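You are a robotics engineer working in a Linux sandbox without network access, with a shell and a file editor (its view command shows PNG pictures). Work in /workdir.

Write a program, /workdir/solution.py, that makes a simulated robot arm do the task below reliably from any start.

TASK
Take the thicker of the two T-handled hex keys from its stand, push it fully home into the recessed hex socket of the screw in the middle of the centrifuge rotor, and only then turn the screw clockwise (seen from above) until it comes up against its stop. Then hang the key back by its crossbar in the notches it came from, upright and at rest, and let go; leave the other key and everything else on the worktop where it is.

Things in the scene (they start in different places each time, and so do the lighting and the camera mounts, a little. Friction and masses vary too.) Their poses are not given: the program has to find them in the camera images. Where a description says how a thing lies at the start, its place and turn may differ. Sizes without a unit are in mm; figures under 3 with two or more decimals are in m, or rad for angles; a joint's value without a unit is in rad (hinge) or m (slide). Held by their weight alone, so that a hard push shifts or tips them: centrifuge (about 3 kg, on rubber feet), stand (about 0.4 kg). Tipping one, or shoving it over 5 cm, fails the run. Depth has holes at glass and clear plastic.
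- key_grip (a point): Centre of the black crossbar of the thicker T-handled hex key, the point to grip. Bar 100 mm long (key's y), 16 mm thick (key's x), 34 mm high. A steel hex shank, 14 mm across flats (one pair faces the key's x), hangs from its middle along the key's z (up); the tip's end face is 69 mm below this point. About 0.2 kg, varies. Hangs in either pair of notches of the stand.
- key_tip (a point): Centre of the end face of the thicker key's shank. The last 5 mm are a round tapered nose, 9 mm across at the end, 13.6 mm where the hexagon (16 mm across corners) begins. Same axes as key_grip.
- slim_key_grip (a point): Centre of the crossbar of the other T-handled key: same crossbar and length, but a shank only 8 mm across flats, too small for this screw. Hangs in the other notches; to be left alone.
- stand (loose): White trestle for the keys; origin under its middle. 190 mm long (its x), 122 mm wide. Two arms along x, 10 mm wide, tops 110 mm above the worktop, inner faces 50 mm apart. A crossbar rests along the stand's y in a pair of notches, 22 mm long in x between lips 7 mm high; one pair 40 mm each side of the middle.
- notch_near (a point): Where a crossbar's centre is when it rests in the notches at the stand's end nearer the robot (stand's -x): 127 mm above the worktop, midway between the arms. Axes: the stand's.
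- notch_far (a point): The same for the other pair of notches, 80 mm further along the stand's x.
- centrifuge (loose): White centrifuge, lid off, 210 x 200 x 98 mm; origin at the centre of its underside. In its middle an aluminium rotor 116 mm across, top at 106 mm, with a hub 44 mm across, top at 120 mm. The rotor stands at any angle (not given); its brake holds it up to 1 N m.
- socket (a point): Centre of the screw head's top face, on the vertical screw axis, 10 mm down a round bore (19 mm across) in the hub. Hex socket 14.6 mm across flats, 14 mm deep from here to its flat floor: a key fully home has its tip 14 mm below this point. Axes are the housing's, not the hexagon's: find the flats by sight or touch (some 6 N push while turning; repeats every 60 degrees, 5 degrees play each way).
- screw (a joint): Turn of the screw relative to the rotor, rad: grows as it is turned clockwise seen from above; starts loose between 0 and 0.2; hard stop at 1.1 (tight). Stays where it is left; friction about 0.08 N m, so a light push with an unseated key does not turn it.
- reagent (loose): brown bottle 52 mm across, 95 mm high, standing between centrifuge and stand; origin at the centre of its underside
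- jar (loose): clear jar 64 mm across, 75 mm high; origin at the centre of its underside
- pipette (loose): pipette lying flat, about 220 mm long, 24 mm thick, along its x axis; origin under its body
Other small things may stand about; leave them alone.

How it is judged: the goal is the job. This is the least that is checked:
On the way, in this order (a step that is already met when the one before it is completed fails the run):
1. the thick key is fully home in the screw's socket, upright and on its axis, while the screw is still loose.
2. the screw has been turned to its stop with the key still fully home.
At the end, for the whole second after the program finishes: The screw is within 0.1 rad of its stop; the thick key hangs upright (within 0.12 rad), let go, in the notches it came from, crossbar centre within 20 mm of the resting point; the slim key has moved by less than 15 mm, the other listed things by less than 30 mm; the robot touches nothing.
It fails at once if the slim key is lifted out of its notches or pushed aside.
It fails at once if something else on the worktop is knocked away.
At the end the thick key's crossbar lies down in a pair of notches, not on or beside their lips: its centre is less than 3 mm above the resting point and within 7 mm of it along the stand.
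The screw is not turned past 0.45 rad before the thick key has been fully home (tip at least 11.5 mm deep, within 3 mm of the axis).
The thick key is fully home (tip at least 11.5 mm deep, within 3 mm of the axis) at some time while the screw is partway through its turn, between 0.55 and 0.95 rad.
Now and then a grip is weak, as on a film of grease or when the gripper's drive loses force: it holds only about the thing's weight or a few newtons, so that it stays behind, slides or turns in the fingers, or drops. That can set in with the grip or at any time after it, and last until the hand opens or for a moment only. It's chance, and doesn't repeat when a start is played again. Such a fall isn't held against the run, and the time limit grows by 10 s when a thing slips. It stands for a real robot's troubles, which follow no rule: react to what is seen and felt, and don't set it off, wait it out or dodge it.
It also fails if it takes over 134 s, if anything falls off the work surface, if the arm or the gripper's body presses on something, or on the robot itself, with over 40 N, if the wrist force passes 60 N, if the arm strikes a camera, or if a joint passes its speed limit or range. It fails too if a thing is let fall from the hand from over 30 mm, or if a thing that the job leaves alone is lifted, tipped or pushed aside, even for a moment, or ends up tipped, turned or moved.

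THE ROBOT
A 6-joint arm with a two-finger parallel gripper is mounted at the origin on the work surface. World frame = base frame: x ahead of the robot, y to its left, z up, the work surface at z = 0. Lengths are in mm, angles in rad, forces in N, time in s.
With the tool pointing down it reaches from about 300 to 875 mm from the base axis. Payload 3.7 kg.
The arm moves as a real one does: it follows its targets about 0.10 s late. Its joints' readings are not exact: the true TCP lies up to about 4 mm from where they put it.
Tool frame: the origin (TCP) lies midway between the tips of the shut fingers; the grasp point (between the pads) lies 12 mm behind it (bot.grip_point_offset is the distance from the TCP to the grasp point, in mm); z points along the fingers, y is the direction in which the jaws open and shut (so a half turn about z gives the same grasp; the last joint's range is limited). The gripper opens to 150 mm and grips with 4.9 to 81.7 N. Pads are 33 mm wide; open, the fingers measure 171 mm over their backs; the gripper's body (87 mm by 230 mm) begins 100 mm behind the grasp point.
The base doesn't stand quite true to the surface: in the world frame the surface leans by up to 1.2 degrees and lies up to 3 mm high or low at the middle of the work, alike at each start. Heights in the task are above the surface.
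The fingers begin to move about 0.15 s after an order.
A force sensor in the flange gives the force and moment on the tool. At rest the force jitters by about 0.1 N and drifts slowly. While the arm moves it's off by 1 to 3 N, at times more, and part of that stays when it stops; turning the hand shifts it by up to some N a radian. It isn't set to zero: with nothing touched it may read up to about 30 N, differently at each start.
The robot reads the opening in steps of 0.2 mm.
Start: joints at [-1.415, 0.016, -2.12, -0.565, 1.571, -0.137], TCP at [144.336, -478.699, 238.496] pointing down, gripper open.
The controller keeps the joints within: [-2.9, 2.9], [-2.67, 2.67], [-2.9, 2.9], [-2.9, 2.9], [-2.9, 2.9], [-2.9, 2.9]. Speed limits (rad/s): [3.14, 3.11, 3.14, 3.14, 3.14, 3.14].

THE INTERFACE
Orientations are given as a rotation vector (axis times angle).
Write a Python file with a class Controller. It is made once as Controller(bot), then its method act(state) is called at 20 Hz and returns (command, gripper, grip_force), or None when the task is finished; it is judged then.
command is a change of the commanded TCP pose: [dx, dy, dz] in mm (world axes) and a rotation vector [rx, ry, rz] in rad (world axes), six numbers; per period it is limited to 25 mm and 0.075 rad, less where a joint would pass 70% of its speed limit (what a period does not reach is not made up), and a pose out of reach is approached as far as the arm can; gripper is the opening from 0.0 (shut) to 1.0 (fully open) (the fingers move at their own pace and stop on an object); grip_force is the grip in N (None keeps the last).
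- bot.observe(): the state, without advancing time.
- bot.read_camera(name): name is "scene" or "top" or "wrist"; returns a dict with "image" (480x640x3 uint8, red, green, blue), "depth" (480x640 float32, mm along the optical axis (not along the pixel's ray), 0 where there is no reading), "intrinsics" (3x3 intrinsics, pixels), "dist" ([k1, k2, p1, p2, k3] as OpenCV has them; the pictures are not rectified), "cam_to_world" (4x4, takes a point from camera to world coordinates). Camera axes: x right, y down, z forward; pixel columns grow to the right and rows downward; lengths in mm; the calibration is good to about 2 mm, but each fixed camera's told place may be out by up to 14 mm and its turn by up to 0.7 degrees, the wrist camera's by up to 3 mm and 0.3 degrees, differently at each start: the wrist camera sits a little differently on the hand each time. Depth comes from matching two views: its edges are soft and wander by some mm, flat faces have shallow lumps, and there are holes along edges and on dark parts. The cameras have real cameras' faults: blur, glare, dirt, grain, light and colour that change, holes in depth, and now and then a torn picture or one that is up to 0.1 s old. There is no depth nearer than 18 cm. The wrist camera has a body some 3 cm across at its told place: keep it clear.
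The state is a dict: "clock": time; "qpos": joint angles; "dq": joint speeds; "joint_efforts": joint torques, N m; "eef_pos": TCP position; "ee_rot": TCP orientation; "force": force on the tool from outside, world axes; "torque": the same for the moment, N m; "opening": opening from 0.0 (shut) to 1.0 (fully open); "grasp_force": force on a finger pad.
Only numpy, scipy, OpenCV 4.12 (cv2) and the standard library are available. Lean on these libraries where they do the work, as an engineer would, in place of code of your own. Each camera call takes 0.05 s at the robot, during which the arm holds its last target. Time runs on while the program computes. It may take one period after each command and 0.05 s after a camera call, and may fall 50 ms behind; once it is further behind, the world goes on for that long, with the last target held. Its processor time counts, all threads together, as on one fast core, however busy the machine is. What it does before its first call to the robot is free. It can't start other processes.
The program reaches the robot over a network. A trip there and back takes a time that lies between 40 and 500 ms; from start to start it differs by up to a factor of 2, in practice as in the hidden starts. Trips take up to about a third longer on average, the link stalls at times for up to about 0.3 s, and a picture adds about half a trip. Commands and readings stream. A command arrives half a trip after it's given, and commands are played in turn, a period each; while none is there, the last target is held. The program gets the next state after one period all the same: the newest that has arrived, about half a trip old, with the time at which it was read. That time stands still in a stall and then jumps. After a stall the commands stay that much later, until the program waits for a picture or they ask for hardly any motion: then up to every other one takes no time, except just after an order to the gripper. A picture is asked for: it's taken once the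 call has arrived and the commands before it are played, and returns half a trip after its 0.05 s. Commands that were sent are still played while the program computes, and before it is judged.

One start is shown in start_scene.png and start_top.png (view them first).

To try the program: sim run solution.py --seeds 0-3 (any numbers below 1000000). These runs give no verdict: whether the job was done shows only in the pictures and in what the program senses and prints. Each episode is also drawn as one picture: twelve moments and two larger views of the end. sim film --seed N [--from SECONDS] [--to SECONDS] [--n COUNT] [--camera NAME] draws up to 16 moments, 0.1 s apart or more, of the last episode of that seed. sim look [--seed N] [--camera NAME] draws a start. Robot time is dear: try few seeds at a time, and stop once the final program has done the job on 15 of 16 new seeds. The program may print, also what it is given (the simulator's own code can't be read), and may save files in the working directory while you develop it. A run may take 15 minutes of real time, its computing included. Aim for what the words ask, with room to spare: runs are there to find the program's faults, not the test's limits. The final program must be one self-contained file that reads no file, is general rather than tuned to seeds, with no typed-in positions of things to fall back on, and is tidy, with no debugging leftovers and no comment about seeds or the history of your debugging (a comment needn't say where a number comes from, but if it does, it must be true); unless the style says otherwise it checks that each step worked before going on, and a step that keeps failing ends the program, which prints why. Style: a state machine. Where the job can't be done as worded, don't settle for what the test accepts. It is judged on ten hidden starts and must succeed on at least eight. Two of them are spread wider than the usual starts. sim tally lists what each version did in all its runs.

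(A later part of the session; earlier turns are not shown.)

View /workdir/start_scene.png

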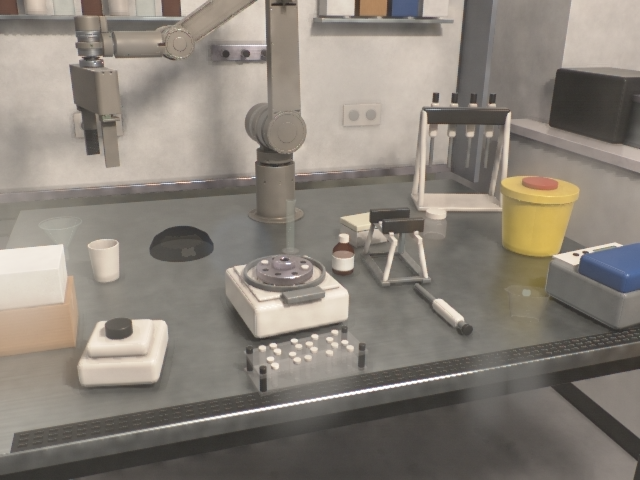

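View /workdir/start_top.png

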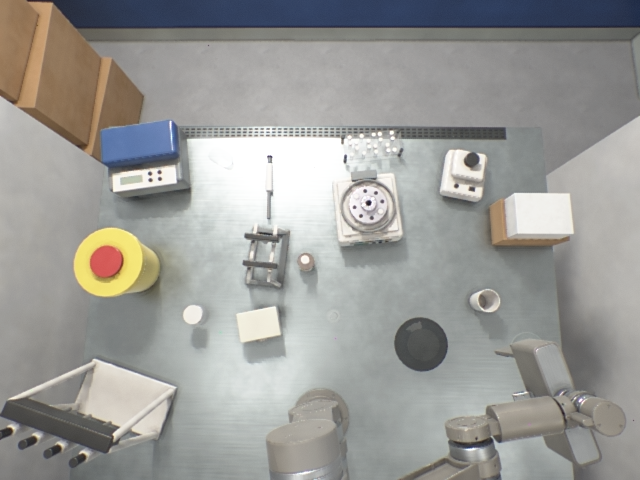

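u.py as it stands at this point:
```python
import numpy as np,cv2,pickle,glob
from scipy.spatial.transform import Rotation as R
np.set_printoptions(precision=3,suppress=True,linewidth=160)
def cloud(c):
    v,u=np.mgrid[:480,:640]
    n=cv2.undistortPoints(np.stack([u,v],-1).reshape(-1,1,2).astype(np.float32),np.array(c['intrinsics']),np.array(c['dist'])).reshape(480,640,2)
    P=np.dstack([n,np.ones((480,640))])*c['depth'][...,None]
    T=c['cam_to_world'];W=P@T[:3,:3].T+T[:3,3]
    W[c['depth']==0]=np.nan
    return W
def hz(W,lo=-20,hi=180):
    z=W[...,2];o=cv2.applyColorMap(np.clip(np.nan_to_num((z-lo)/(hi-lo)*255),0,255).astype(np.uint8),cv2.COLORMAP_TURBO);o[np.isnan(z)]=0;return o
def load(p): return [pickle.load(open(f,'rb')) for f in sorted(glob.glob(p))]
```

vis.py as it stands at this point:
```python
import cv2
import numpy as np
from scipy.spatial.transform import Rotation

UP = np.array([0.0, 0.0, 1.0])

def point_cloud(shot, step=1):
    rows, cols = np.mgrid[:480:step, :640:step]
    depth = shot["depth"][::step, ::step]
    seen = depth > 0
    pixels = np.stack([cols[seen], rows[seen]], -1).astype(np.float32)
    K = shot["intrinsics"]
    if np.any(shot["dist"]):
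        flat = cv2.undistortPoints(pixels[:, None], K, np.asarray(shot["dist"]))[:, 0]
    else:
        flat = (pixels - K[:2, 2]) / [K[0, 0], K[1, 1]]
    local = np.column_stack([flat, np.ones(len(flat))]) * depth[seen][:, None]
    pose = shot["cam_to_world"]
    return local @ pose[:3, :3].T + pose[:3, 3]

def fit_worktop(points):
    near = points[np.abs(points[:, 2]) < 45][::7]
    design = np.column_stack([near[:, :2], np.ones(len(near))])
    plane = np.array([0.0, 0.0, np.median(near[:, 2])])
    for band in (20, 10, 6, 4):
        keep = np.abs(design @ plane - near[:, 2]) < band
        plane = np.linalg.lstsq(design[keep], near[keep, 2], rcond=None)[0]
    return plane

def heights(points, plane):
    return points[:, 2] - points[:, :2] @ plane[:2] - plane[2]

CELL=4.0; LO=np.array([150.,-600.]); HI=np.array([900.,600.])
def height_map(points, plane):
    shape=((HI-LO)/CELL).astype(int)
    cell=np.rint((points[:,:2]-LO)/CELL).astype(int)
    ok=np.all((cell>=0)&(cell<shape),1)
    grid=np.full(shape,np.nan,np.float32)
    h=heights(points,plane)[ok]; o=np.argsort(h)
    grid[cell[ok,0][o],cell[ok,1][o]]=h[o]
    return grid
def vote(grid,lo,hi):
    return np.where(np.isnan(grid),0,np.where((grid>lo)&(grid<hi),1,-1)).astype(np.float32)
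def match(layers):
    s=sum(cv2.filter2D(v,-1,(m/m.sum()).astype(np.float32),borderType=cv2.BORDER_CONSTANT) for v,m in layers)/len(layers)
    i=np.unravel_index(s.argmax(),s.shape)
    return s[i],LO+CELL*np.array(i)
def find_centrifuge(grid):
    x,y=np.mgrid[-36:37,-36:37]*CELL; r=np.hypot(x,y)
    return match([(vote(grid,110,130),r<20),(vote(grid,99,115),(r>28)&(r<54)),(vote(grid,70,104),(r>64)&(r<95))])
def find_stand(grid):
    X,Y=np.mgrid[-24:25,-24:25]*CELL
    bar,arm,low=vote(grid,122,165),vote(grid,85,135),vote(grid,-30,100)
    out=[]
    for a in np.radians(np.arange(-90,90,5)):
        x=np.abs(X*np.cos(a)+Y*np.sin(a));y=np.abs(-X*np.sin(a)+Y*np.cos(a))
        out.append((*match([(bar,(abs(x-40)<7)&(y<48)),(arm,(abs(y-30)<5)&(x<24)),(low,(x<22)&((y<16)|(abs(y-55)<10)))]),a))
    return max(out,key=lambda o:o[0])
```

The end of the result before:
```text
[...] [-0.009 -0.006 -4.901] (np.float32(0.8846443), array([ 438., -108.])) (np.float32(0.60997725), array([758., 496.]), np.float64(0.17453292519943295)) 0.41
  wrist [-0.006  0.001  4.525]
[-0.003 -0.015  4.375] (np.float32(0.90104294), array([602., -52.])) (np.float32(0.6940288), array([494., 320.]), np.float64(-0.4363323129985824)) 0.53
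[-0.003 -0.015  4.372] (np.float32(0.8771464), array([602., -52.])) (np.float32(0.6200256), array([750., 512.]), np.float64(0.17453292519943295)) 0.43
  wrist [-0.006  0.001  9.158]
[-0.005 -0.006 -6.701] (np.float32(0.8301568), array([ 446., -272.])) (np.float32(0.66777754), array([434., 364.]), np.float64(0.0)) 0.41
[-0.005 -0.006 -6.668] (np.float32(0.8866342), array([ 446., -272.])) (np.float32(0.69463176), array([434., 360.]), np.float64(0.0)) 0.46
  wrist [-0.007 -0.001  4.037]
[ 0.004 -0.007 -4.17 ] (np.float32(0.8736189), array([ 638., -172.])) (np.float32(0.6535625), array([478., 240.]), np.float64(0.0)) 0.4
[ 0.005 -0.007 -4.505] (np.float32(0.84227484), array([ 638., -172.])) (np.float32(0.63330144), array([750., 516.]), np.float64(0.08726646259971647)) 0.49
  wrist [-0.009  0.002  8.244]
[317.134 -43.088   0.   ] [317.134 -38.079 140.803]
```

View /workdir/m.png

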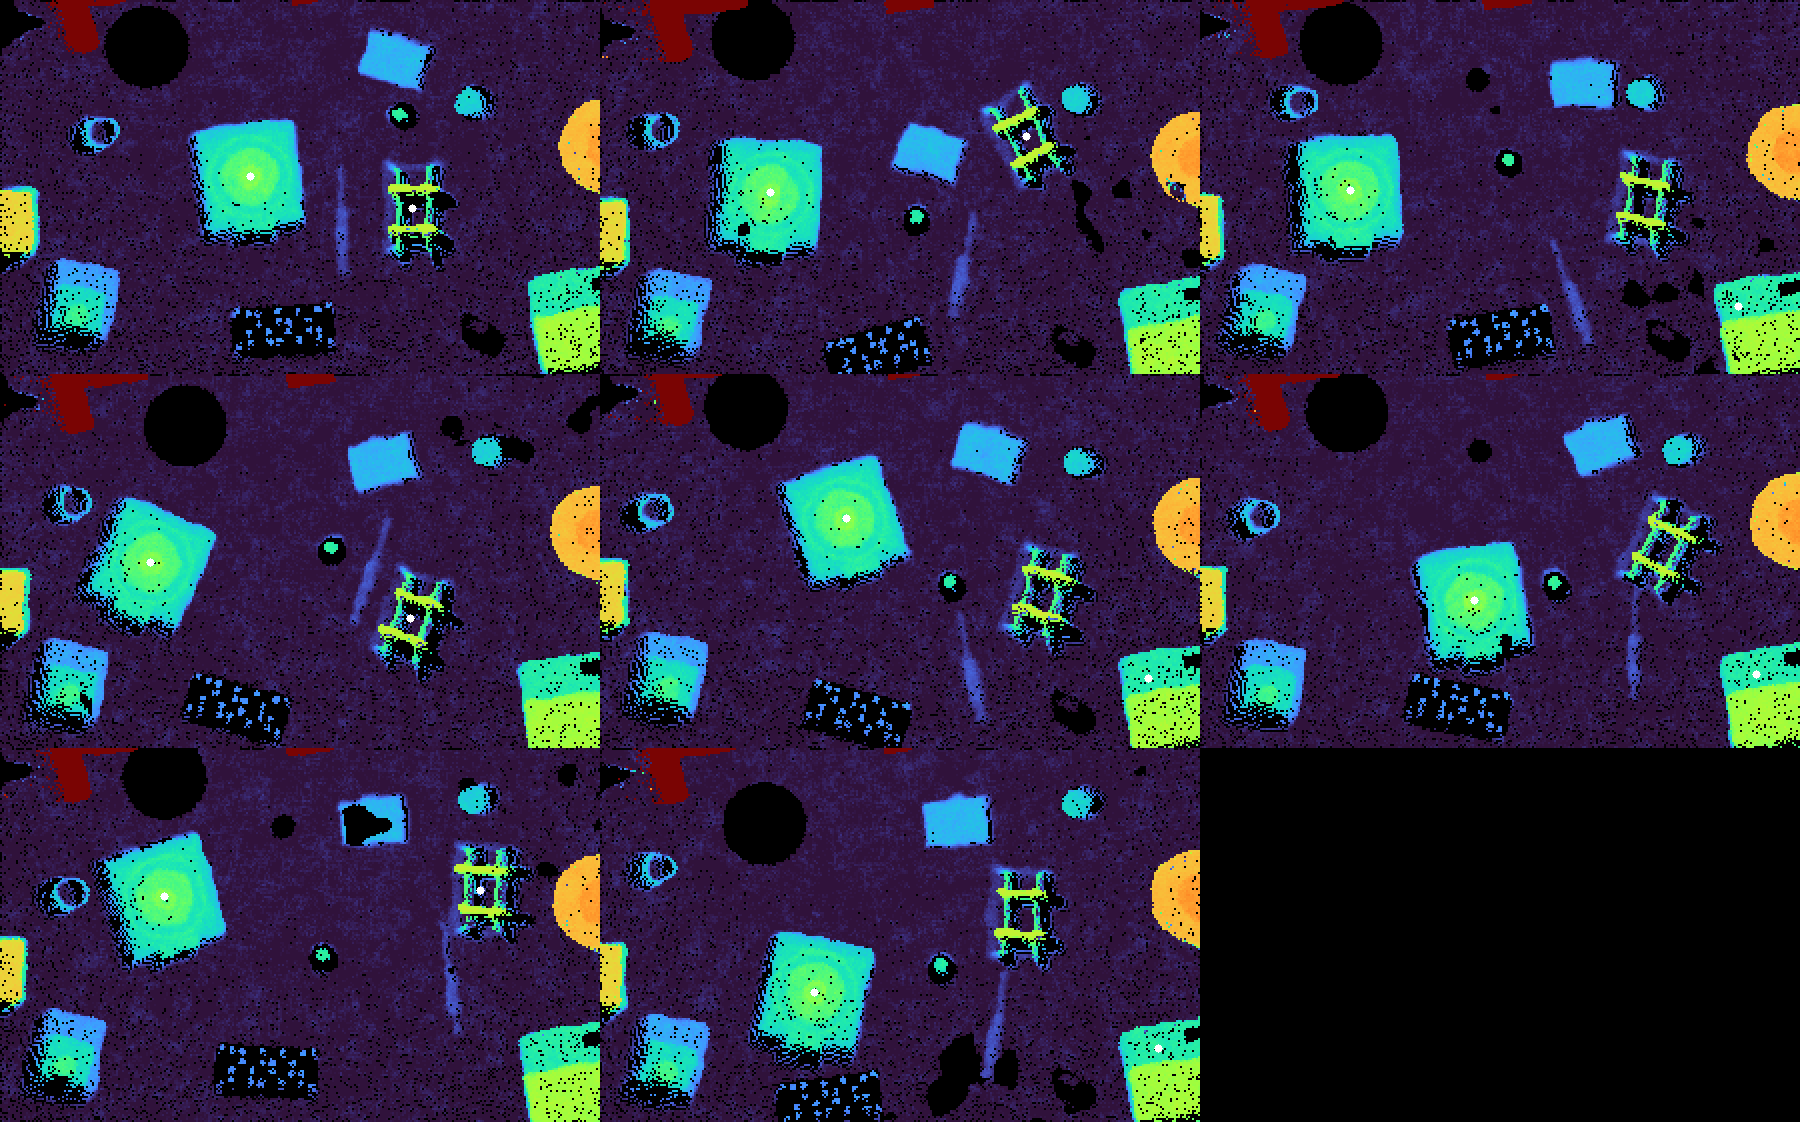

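```bash
cd /workdir; python3 - <<'E'
s=open('vis.py').read()
i=s.index('def find_stand')
s=s[:i]+'''def find_stand(grid):
    X,Y=np.mgrid[-24:25,-24:25]*CELL
    bar,low=vote(grid,118,165),np.where(grid>80,-1,1).astype(np.float32)
    out=[]
    for a in np.radians(np.arange(-90,90,6)):
        x=np.abs(X*np.cos(a)+Y*np.sin(a));y=np.abs(-X*np.sin(a)+Y*np.cos(a))
        out.append((*match([(bar,(abs(x-40)<7)&(y<48)),(low,(x<70)&(abs(x-40)>18)&((y<14)|(abs(y-58)<10)))]),a))
    return max(out,key=lambda o:o[0])
'''
open('vis.py','w').write(s)
E
python3 -c "
from u import *;from vis import *;import time
D=load('data/s0*');ims=[]
for d in D:
  for k in('top','top2'):
    t=time.time()
    P=point_cloud(d[k]);P=P[np.all((P[:,:2]>LO)&(P[:,:2]<HI),1)];pl=fit_worktop(P);g=height_map(P,pl);c=find_centrifuge(g);t1=time.time();s=find_stand(g)
    g[np.hypot(*(np.indices(g.shape)*CELL+(LO-s[1])[:,None,None]))<120]=0
    print(s,round(t1-t,2),round(time.time()-t1,2),find_stand(g)[0])
"
cat > probe1.py <<'E'
import pickle,time
E
cat vis.py >> probe1.py; cat >> probe1.py <<'E'
def down(yaw): return Rotation.from_euler('z',yaw)*Rotation.from_euler('x',np.pi)
class Controller:
    def __init__(s,bot):
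        s.bot=bot; s.g=s.run(); s.log=[]; s.shots=[]; s.open=1.0
    def act(s,st):
        s.st=st
        c=next(s.g,None)
        if c is None:
            pickle.dump((s.shots,s.log,s.info),open(f'data/p1_{time.time_ns()}.pkl','wb'));return None
        s.log.append((st,s.p.copy(),s.r.as_rotvec()))
        return c,s.open,None
    def move(s,p,yaw,v=300,w=1.2):
        p0,y0=s.p.copy(),s.yaw
        d=np.linalg.norm(p-p0);T=max(1.5*d/v,1.5*abs(yaw-y0)/w,(6*d/900)**.5,.3);n=int(T*20)+1
        for i in range(1,n+1):
            u=i/n;u=u*u*(3-2*u);q=p0+(p-p0)*u;s.yaw=y0+(yaw-y0)*u;r=down(s.yaw)
            c=np.r_[q-s.p,(r*s.r.inv()).as_rotvec()];s.p,s.r=q,r
            yield c
    def wait(s,n):
        for _ in range(n): yield np.zeros(6)
    def snap(s,tag):
        yield from s.wait(8)
        c=s.bot.read_camera('wrist');yield from s.wait(1)
        s.shots.append((tag,c,s.st));print(tag,s.st['clock'],(s.st['eef_pos']-s.p).round(2),(Rotation.from_rotvec(s.st['ee_rot'])*s.r.inv()).as_rotvec().round(4),s.st['qpos'].round(2),s.st['force'].round(1))
    def run(s):
        s.p=np.array(s.st['eef_pos']);s.r=Rotation.from_rotvec(s.st['ee_rot']);m=s.r.as_matrix();s.yaw=np.arctan2(m[1,0],m[0,0])
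        P=point_cloud(s.bot.read_camera('top'));P=P[np.all((P[:,:2]>LO)&(P[:,:2]<HI),1)];pl=fit_worktop(P);g=height_map(P,pl);_,c=find_centrifuge(g);_,t,a=find_stand(g)
        s.info=(c,t,a);print(s.info)
        ax=lambda y:np.array([np.cos(y),np.sin(y)])
        yield from s.move(np.r_[c-30*ax(-np.pi/2),240],-np.pi/2)
        yield from s.move(np.r_[c-30*ax(-np.pi/2),150],-np.pi/2)
        yield from s.snap('c0')
        yield from s.move(np.r_[c-60*ax(-np.pi/2),135],-np.pi/2)
        yield from s.snap('c1')
        yield from s.move(np.r_[c-30*ax(np.pi/2),150],np.pi/2)
        yield from s.snap('c2')
        y=a+np.pi/2
        yield from s.move(np.r_[s.p[:2],210],y)
        yield from s.move(np.r_[t-73*ax(y),210],y)
        yield from s.move(np.r_[t-73*ax(y),170],y)
        yield from s.snap('s0')
        for o in (-130,130):
            yield from s.move(np.r_[t-73*ax(y)+o*ax(a),170],y)
            yield from s.snap('s%d'%o)
        yield from s.move(np.r_[t+60*ax(y),170],y)
        yield from s.snap('sy')
E
sim run probe1.py --seeds 1-3
```

```text
(np.float32(0.9202899), array([566., 224.]), np.float64(0.0)) 0.1 0.27 0.5
(np.float32(0.9492754), array([566., 220.]), np.float64(0.0)) 0.08 0.22 0.5
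(np.float32(0.9337349), array([422., 248.]), np.float64(0.4188790204786391)) 0.07 0.2 0.5
(np.float32(0.95783126), array([422., 248.]), np.float64(0.4188790204786391)) 0.08 0.24 0.5
(np.float32(0.8825301), array([550., 284.]), np.float64(-0.20943951023931956)) 0.06 0.18 0.5
(np.float32(0.9036144), array([550., 284.]), np.float64(-0.20943951023931956)) 0.06 0.19 0.5
(np.float32(0.8470588), array([638., 224.]), np.float64(-0.3141592653589793)) 0.07 0.23 0.5
(np.float32(0.8671752), array([634., 220.]), np.float64(-0.3141592653589793)) 0.08 0.22 0.5
(np.float32(0.90588236), array([586., 280.]), np.float64(-0.3141592653589793)) 0.07 0.19 0.5
(np.float32(0.85882354), array([586., 280.]), np.float64(-0.3141592653589793)) 0.07 0.19 0.5
(np.float32(0.92469877), array([494., 320.]), np.float64(-0.4188790204786391)) 0.07 0.19 0.5
(np.float32(0.8885542), array([494., 324.]), np.float64(-0.4188790204786391)) 0.07 0.19 0.5
(np.float32(0.9492754), array([430., 360.]), np.float64(0.0)) 0.07 0.19 0.5
(np.float32(0.9637681), array([434., 364.]), np.float64(0.0)) 0.07 0.2 0.5
(np.float32(0.94535387), array([478., 236.]), np.float64(0.0)) 0.08 0.21 0.5
(np.float32(0.92361474), array([478., 236.]), np.float64(0.0)) 0.08 0.21 0.5
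seed 1: ran (22.68 s, 0.21 s of it while the program computed)
  peaks (forces smoothed over 0.04 s; joint_speed as a share of its limit): {'wrist_N': 1.77, 'joint_speed': 0.4}
  printed:
    (array([ 502., -104.]), array([566., 224.]), np.float64(0.0))
    c0 4.975 [ 0.05 -0.63  0.72] [-0.0018  0.0003 -0.0002] [-0.28  0.21 -2.26 -0.89  1.57  1.29] [  0.4 -11.6  -5. ]
    c1 6.3917 [ 0.09 -0.33  0.61] [-0.0017  0.0005  0.0004] [-0.22  0.24 -2.29 -0.95  1.57  1.35] [  0.2 -11.6  -4.6]
    c2 11.275 [ 0.09 -0.56  0.76] [ 0.0017 -0.0003  0.    ] [-0.39  0.23 -2.22 -0.88  1.57 -1.97] [-2.1 -3.  -5.2]
    s0 14.9 [-0.07 -0.59  0.45] [ 0.0018  0.0003 -0.0001] [ 0.14  0.32 -2.   -0.75  1.57 -1.43] [-2.7 -3.  -5.1]
    s-130 16.7167 [ 0.39 -0.58  0.97] [ 0.0018 -0.0008 -0.0002] [ 0.18  0.06 -2.35 -0.84  1.57 -1.39] [-2.3 -2.9 -4.6]
    s130 19.0667 [-0.17 -0.56  0.45] [0.0016 0.0003 0.    ] [ 0.12  0.56 -1.58 -0.58  1.57 -1.45] [-2.3 -3.6 -5. ]
    sy 21.125 [ 0.14 -0.51  0.74] [ 0.0019 -0.0003 -0.    ] [ 0.36  0.41 -1.86 -0.69  1.57 -1.22] [-2.2 -4.1 -4.5]
seed 2: ran (23.88 s, 0.12 s of it while the program computed)
  peaks (forces smoothed over 0.04 s; joint_speed as a share of its limit): {'wrist_N': 1.9, 'joint_speed': 0.39}
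  printed:
    (array([ 534., -260.]), array([422., 248.]), np.float64(0.4188790204786391))
    c0 4.625 [-0.06 -0.56  0.58] [-0.0016  0.0006 -0.0002] [-0.52  0.35 -2.04 -0.82  1.57  1.05] [ -0.4  -4.5 -15.7]
    c1 6.1417 [ 0.12 -0.24  0.68] [-0.0017  0.0003  0.0005] [-0.48  0.36 -2.09 -0.88  1.57  1.09] [ -0.9  -4.9 -16. ]
    c2 11.1417 [ 0.09 -0.56  0.75] [ 0.0017 -0.0003 -0.    ] [-0.61  0.4  -1.96 -0.78  1.57 -2.18] [ -2.6  -2.6 -16.7]
    s0 15.7167 [ 0.13 -0.64  0.67] [ 0.0017  0.0006 -0.0003] [ 0.24  0.11 -2.28 -0.82  1.57 -1.75] [ -3.1  -3.1 -16. ]
    s-130 17.7667 [ 0.09 -0.52  0.59] [0.0017 0.0009 0.    ] [ 0.17 -0.22 -2.59 -0.79  1.57 -1.82] [ -3.   -2.9 -16.9]
    s130 20.0917 [-0.28 -0.7   0.24] [ 0.0015  0.0014 -0.0001] [ 0.28  0.38 -1.91 -0.71  1.57 -1.71] [ -3.6  -3.2 -16.4]
    sy 22.25 [ 0.23 -0.38  0.98] [0.002  0.0001 0.0001] [ 0.51  0.14 -2.25 -0.82  1.57 -1.48] [ -3.1  -3.4 -16.2]
seed 3: ran (25.68 s, 0.12 s of it while the program computed)
  peaks (forces smoothed over 0.04 s; joint_speed as a share of its limit): {'wrist_N': 1.82, 'joint_speed': 0.39}
  printed:
    (array([ 526., -304.]), array([550., 284.]), np.float64(-0.20943951023931956))
    c0 4.7667 [-0.05 -0.49  0.53] [-0.0015  0.0006 -0.0001] [-0.6   0.37 -2.01 -0.8   1.57  0.98] [ 4.9 -0.4  0.5]
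    c1 6.5333 [ 0.06 -0.4   0.63] [-0.0017  0.0004  0.0002] [-0.55  0.37 -2.06 -0.87  1.57  1.02] [ 5.3 -0.5  0.5]
    c2 11.8 [ 0.06 -0.54  0.69] [ 0.0018 -0.0002 -0.    ] [-0.68  0.42 -1.91 -0.76  1.57 -2.25] [ 3.2 -1.3 -0. ]
    s0 16.9667 [-0.02 -0.54  0.48] [ 0.0016 -0.0001 -0.    ] [ 0.26  0.3  -2.03 -0.76  1.57 -1.1 ] [ 2.8 -1.3  0.2]
    s-130 19.1083 [ 0.22 -0.44  1.  ] [ 0.002  -0.0012  0.0001] [ 0.38  0.08 -2.32 -0.83  1.57 -0.98] [ 3.6 -1.6 -0.2]
    s130 21.6333 [-0.01 -0.91  0.52] [ 0.0014 -0.0003 -0.0004] [ 0.17  0.51 -1.67 -0.62  1.57 -1.19] [ 2.9 -1.5  0.3]
    sy 23.8917 [ 0.09 -0.48  0.81] [ 0.0019 -0.0007  0.    ] [ 0.44  0.46 -1.77 -0.66  1.57 -0.92] [ 4.  -1.4  0. ]
seed 1 drawn, picture: /workdir/pics/film_11_1.png
seed 2 drawn, picture: /workdir/pics/film_11_2.png
seed 3 drawn, picture: /workdir/pics/film_11_3.png
3 run
```

```bash
cd /workdir; python3 -c "
from u import *
D=load('data/p1*')
for j,(S,L,I) in enumerate(D):
    a=[c['image'][:330,:,::-1] for t,c,st in S];b=[hz(cloud(c),40,160)[:330] for t,c,st in S]
    if j==0:cv2.imwrite('m.png',np.vstack([np.hstack(a[:3]),np.hstack(b[:3]),np.hstack(a[4:]),np.hstack(b[4:])]))
"
```

View /workdir/m.png

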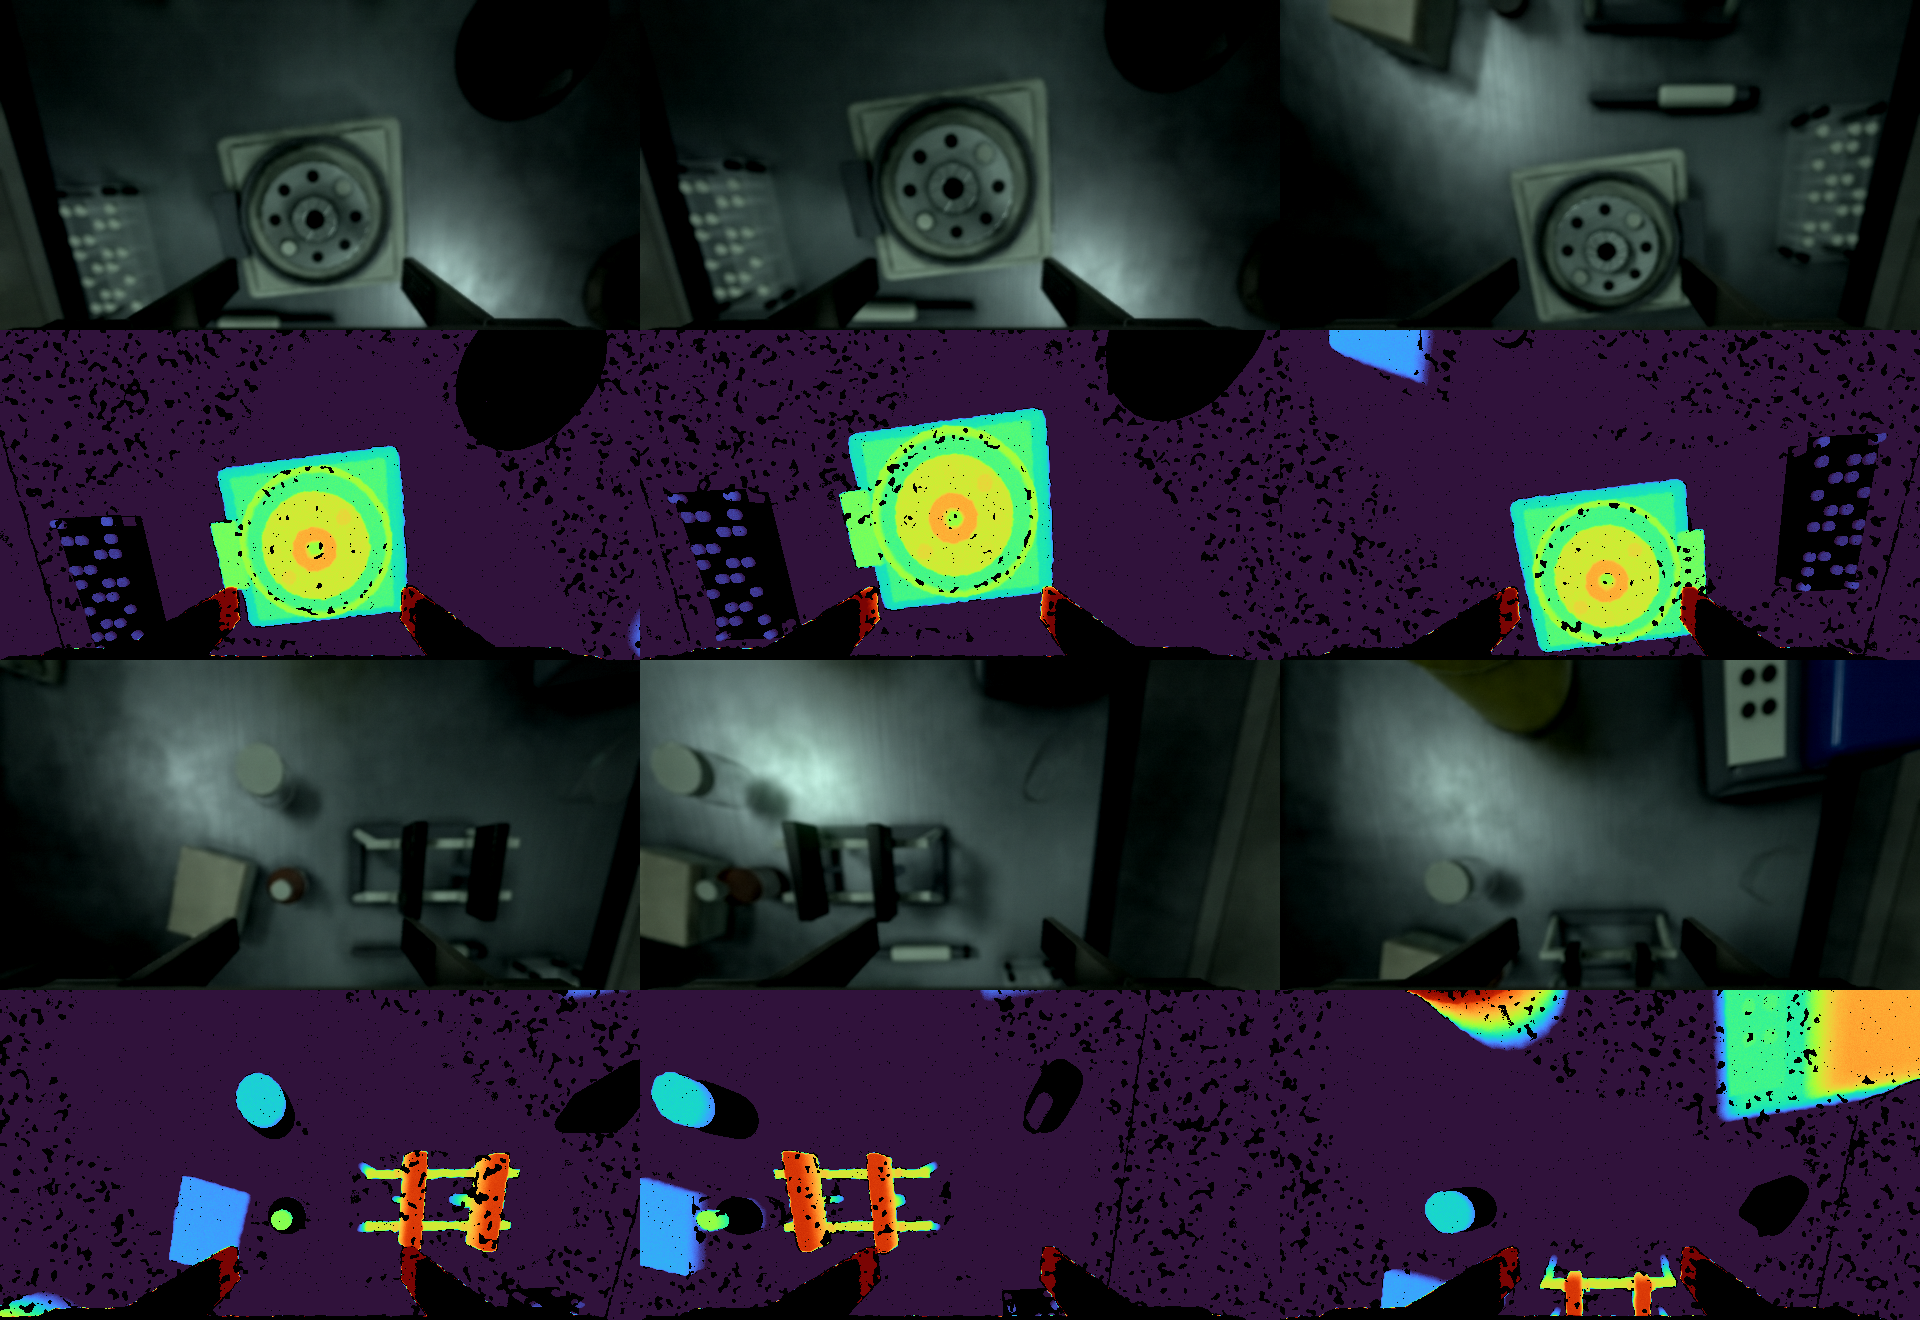

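```bash
cd /workdir; python3 -c "
from u import *;from vis import *
D=load('data/p1*');rows=[]
for j,(S,L,I) in enumerate(D):
    row=[];r2=[]
    for t,c,st in S[:6]:
        W=cloud(c);pl=fit_worktop(point_cloud(c));print(t,pl*[1000,1000,1],pl@[500,0,1]);W[...,2]-=W[...,:2]@pl[:2]+pl[2]
        p=np.r_[I[0],120] if t[0]=='c' else np.r_[I[1],120]
        q=np.linalg.inv(c['cam_to_world'])@np.r_[p,1];u,v=(c['intrinsics']@q[:3]/q[2])[:2].astype(int)
        h=40 if t[0]=='c' else 80
        f=lambda a:cv2.resize(a[v-h:v+h,u-h:u+h],(320,320),interpolation=0)
        row.append(f(hz(W,90,125) if t[0]=='c' else hz(W,30,150)));r2.append(cv2.normalize(f(c['image'][...,::-1]),None,0,255,cv2.NORM_MINMAX))
    rows+=[np.hstack(row),np.hstack(r2)]
cv2.imwrite('m.png',np.vstack(rows))
"
```

View /workdir/m.png

```text
c0 [-7.703 -4.145  5.825] 1.9732623698370761
c1 [-7.628 -4.453  5.742] 1.9276548938625138
c2 [-11.588  -8.807   7.176] 1.3821397466070238
s0 [-10.927 -11.437   8.161] 2.697200860688991
s-130 [-10.948 -11.718   7.382] 1.9082461503285746
s130 [-10.887 -11.231   8.856] 3.4123932678533544
c0 [-10.898  -4.881   6.172] 0.7229471974896944
c1 [-10.926  -5.253   6.105] 0.6422634370888716
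c2 [-7.95  -6.107  4.292] 0.3169246998813331
s0 [-7.3   -9.781  4.088] 0.4379605982907546
s-130 [-7.546 -9.564  3.566] -0.2071845532088874
s130 [-7.125 -9.799  4.4  ] 0.8371259308675274
c0 [-6.202 -2.993  5.372] 2.2714247010382334
c1 [-6.306 -3.285  5.312] 2.15881700927625
c2 [-12.4    -7.54    7.283] 1.083276325672438
s0 [-12.199 -11.148   8.34 ] 2.2404783745674344
s-130 [-11.947 -11.772   7.558] 1.5844308942118523
s130 [-12.369 -10.832   9.205] 3.020052650913449
```

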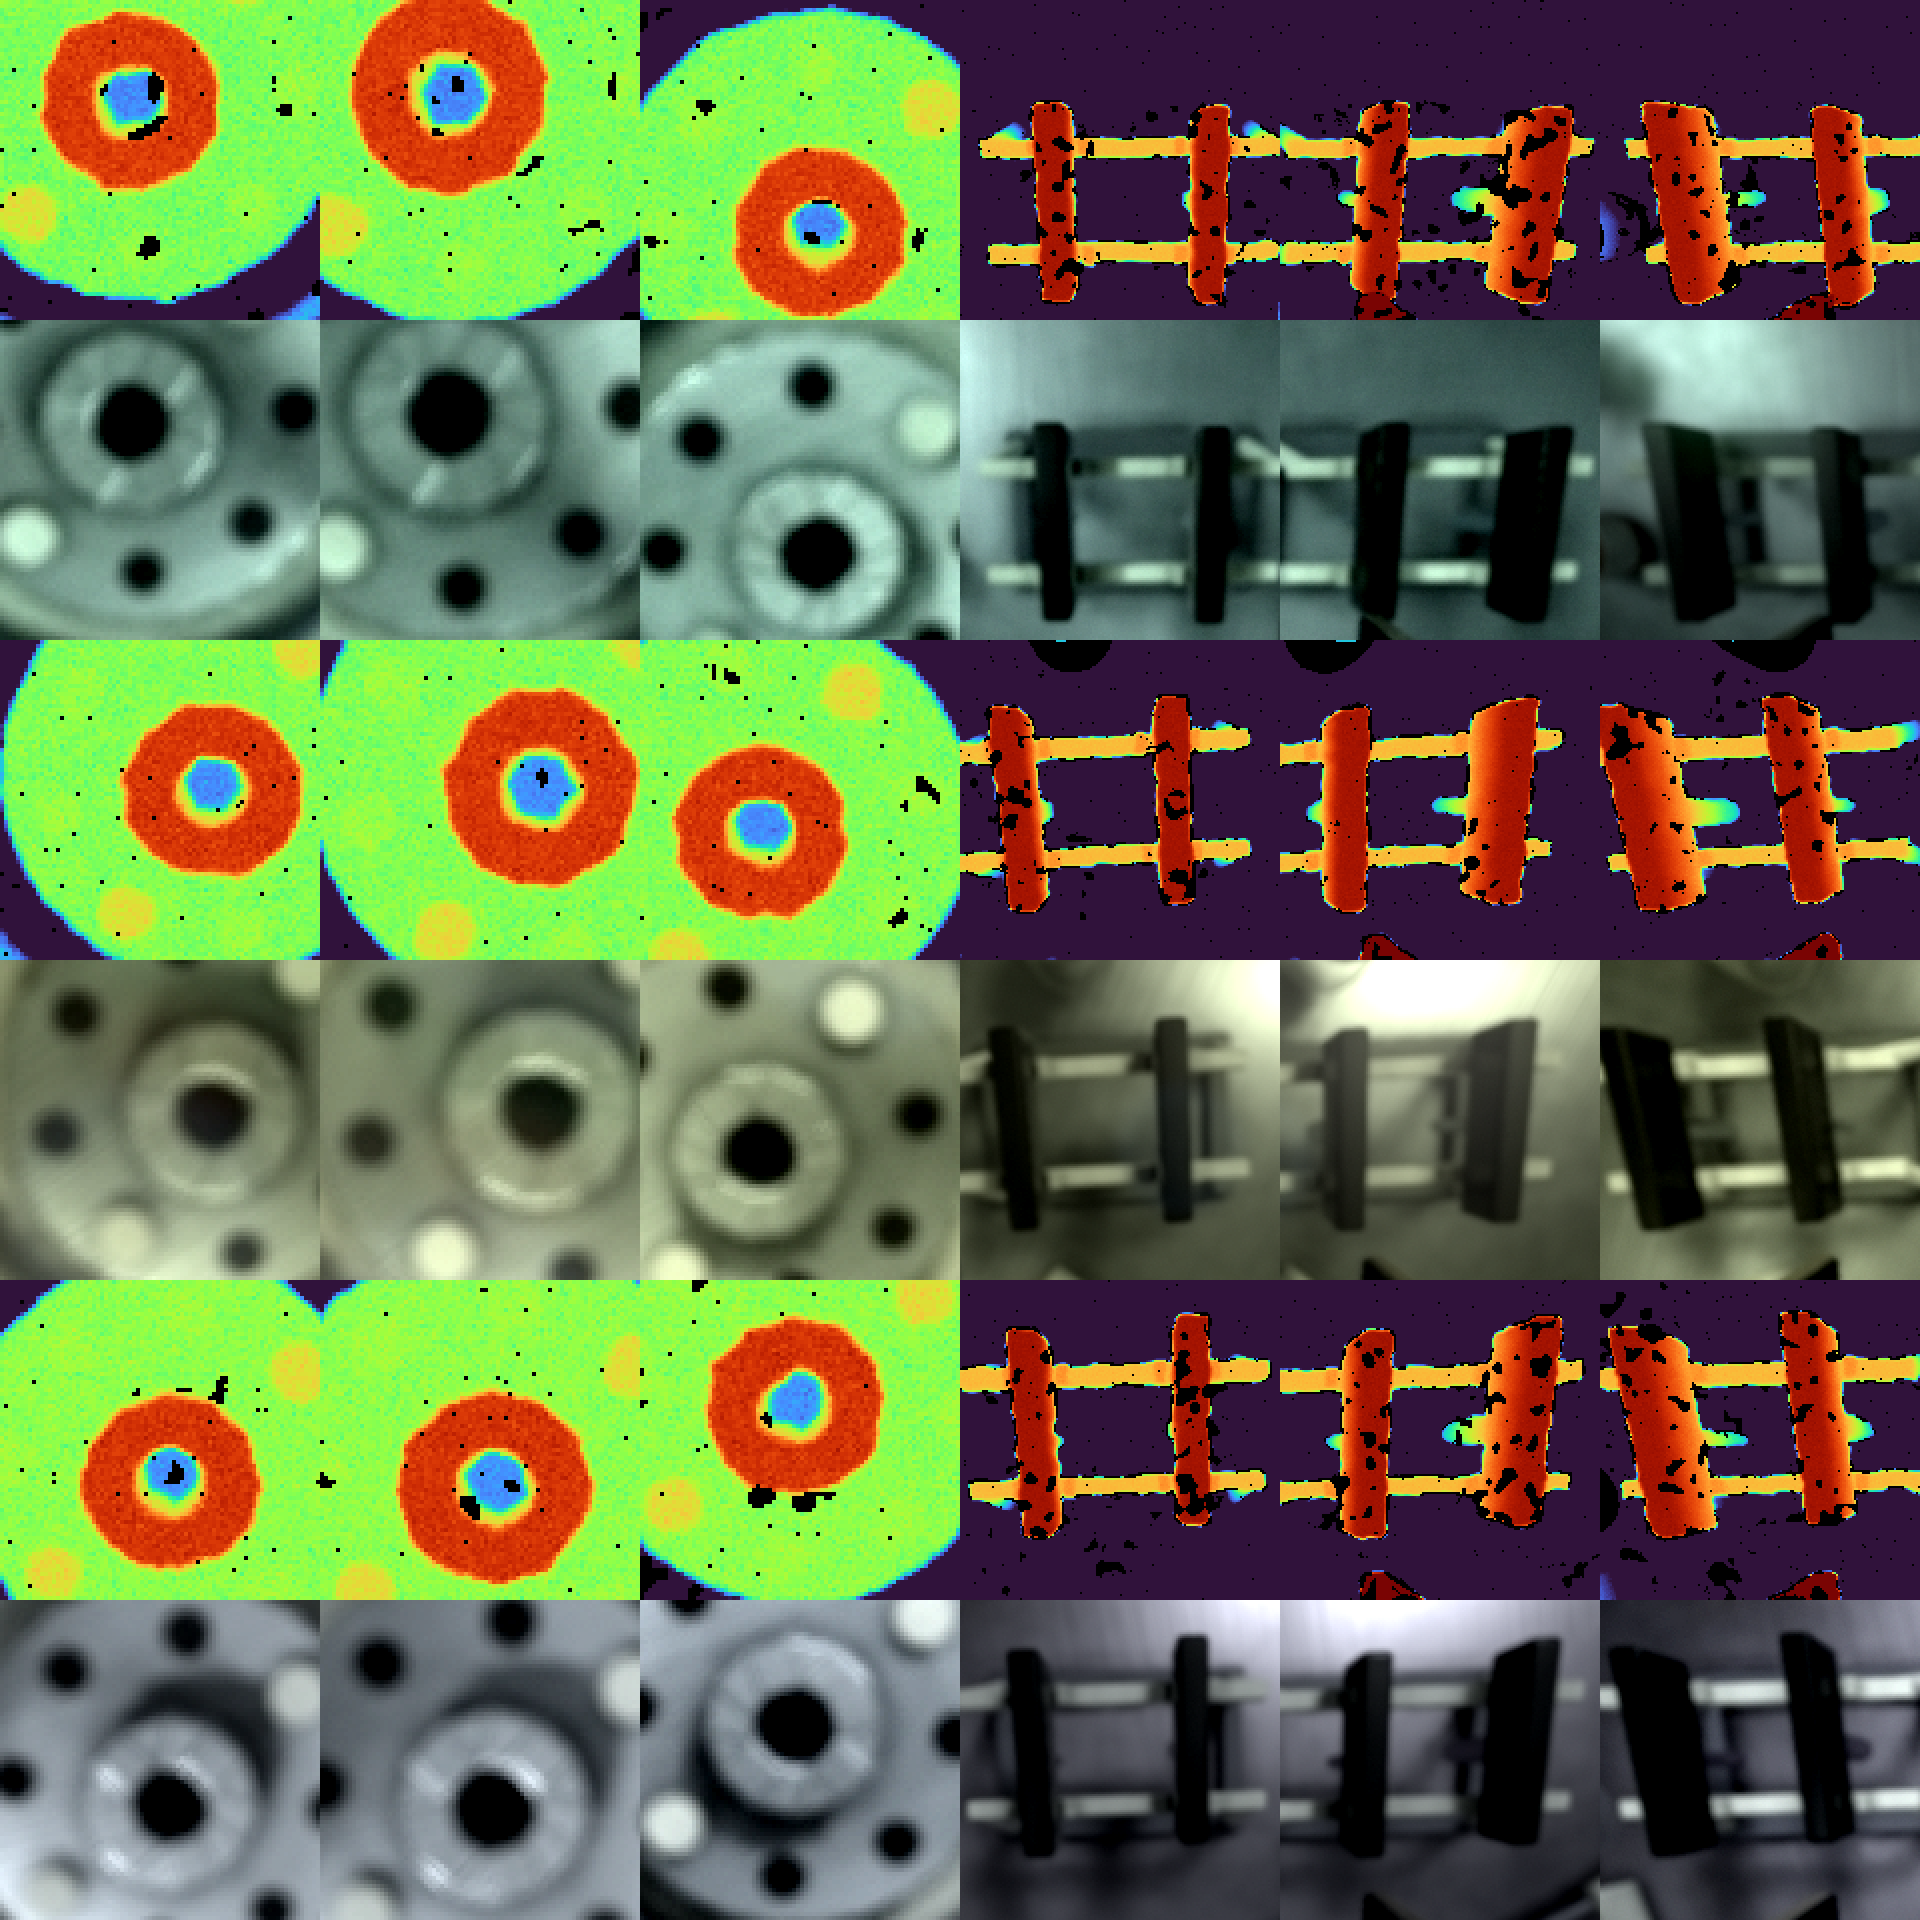

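```bash
cd /workdir; cat > vis2.py <<'E'
import cv2
import numpy as np
from scipy import ndimage
from scipy.optimize import least_squares
from vis import fit_worktop
def heading(yaw): return np.array([np.cos(yaw),np.sin(yaw),0.])
def point_image(shot):
    rows, cols = np.mgrid[:480, :640].astype(np.float32)
    K = shot["intrinsics"]
    depth=shot['depth']
    gap,(r,c)=ndimage.distance_transform_edt(depth<=0,return_indices=True)
    depth=np.where(gap<=5,depth[r,c],np.nan)
    flat = (np.dstack([cols,rows]) - K[:2, 2]) / [K[0, 0], K[1, 1]]
    local = np.dstack([flat, np.ones_like(depth)]) * depth[...,None]
    pose = shot["cam_to_world"]
    return local @ pose[:3, :3].T + pose[:3, 3]
def outline(mask):
    cs,_=cv2.findContours(mask.astype(np.uint8),cv2.RETR_EXTERNAL,cv2.CHAIN_APPROX_NONE)
    c=max(cs,key=cv2.contourArea)[:,0]
    return c[:,1],c[:,0]
def hub(shot,guess):
    W=point_image(shot);P=W[::3,::3].reshape(-1,3);pl=fit_worktop(P[np.isfinite(P[:,0])])
    h=W[...,2]-W[...,:2]@pl[:2]-pl[2]
    r=np.linalg.norm(W[...,:2]-guess,axis=2)
    m=(r<60)&(h>114)&(h<128)
    top=np.median(h[m]);c=np.median(W[m],0)
    out=[]
    for lev,rad in((top,22),(top-14,58)):
        r=np.linalg.norm(W[...,:2]-c[:2],axis=2)
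        e=W[outline((r<rad+8)&(h>lev-3)&(h<top+5))][:,:2]
        f=least_squares(lambda p:np.linalg.norm(e-p[:2],axis=1)-p[2],[*c[:2],rad],loss='cauchy',f_scale=.8)
        out.append(np.r_[f.x,np.median(abs(f.fun))])
    return top,c[2],out
def bars(shot,mid,a):
    W=point_image(shot);P=W[::3,::3].reshape(-1,3);pl=fit_worktop(P[np.isfinite(P[:,0])])
    h=W[...,2]-W[...,:2]@pl[:2]-pl[2]
    ex,ey=heading(a)[:2],heading(a+np.pi/2)[:2]
    x,y=(W[...,:2]-mid)@ex,(W[...,:2]-mid)@ey
    res=[]
    for s in(-40,40):
        m=(abs(x-s)<38)&(abs(y)<80)&(h>135)&(h<152)
        lab,n=ndimage.label(m);m=lab==np.argmax(np.bincount(lab[m]))
        p=W[m][:,:2];c=p.mean(0);w,v=np.linalg.eigh(np.cov(p.T));d=v[:,1]*np.sign(v[:,1]@ey);n=np.array([d[1],-d[0]])
        u,t=(p-c)@d,(p-c)@n
        lo,hi=np.percentile(u,[1,99]);l2,h2=np.percentile(t,[3,97]);c=c+d*(lo+hi)/2+n*(l2+h2)/2
        X,Y=(W[...,:2]-c)@n,(W[...,:2]-c)@d
        sh=(abs(X)<12)&(abs(Y)<16)&(h>66)&(h<100)
        wd=np.diff(np.percentile(Y[sh],[5,95]))[0]/.9 if sh.sum()>5 else 0
        res.append(np.r_[c,np.degrees(np.arctan2(n[1],n[0])),hi-lo,h2-l2,np.percentile(h[m],75),sh.sum(),wd,Y[sh].mean() if sh.any() else 0])
    return np.array(res)
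E
python3 -c "
from u import *;from vis2 import *;import time
for S,L,I in load('data/p1*'):
    for t,c,st in S[:6]:
        t0=time.time()
        print(t,hub(c,I[0]) if t[0]=='c' else bars(c,I[1],I[2]),round(time.time()-t0,2))
"
```

```text
c0 (np.float64(119.81916929341435), np.float64(122.23822445747517), [array([ 510.093, -119.86 ,   21.435,    0.343]), array([ 509.695, -120.128,   56.121,    0.445])]) 0.14
c1 (np.float64(119.89449224595046), np.float64(122.3236826197848), [array([ 510.209, -119.815,   21.589,    0.35 ]), array([ 509.929, -120.231,   56.258,    0.435])]) 0.11
c2 (np.float64(119.8504909661201), np.float64(122.28648814694927), [array([ 506.152, -122.822,   21.535,    0.363]), array([ 506.368, -122.814,   55.996,    0.481])]) 0.1
s0 [[532.247 202.525   0.716  94.119  14.67  144.103  14.     19.717  -2.043]
 [611.133 200.911   1.165  95.162  15.082 143.956  30.     23.414   0.283]] 0.1
s-130 [[531.018 204.087   0.424  92.511  16.17  144.039  52.     16.694  -1.925]
 [610.719 200.726   0.7    94.131  16.346 143.809 206.     18.993   0.068]] 0.1
s130 [[532.572 202.289   0.138  94.535  16.061 143.917 116.     10.843  -0.166]
 [612.602 200.412   0.393  94.786  14.24  143.871  85.     15.392   0.349]] 0.1
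c0 (np.float64(120.11117116409636), np.float64(121.93574367321088), [array([ 520.94 , -262.897,   21.568,    0.32 ]), array([ 520.896, -263.658,   56.234,    0.451])]) 0.1
c1 (np.float64(120.09733193662652), np.float64(121.94730174524068), [array([ 520.918, -263.186,   21.564,    0.379]), array([ 520.536, -263.469,   56.459,    0.509])]) 0.1
c2 (np.float64(120.0764197378139), np.float64(121.89425460178836), [array([ 523.181, -268.073,   21.552,    0.383]), array([ 523.007, -267.875,   56.244,    0.486])]) 0.1
s0 [[376.714 221.774  27.005  94.194  14.412 144.09   43.     13.44    0.168]
 [446.505 257.888  26.813  95.229  14.772 144.346   5.      0.      1.543]] 0.1
s-130 [[375.658 221.719  26.732  95.578  15.967 144.171  59.     21.11   -1.031]
 [446.913 257.405  26.698  94.342  17.093 144.223 101.      9.669  -0.59 ]] 0.11
s130 [[376.649 222.159  27.011  94.53   15.27  144.011 214.     15.62   -0.983]
 [447.336 258.611  26.863  94.896  15.539 144.231  64.     16.557   0.185]] 0.1
c0 (np.float64(120.34381799515327), np.float64(123.37758532836017), [array([ 523.813, -293.623,   21.774,    0.411]), array([ 523.73 , -293.801,   56.62 ,    0.509])]) 0.1
c1 (np.float64(120.3929841360609), np.float64(123.3723094533645), [array([ 523.827, -293.322,   21.595,    0.361]), array([ 523.626, -294.049,   56.681,    0.513])]) 0.1
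c2 (np.float64(120.34372319447777), np.float64(123.42721824884961), [array([ 524.178, -294.711,   21.411,    0.442]), array([ 523.879, -294.355,   56.524,    0.496])]) 0.1
s0 [[508.033 295.137 -10.139  94.479  15.577 144.607  19.     23.193  -2.792]
 [586.506 284.813  -9.762  95.116  14.658 144.423  18.     17.924  -5.117]] 0.1
s-130 [[507.325 295.042 -10.161  94.977  14.946 144.528  42.     15.344  -2.268]
 [586.031 284.48  -10.56   95.911  15.319 144.307 169.     16.081  -1.313]] 0.1
s130 [[508.048 294.936  -9.491  95.74   16.207 144.432 118.     10.322  -0.338]
 [586.964 285.355 -10.207  94.682  15.417 144.423 102.     17.604  -1.764]] 0.1
```

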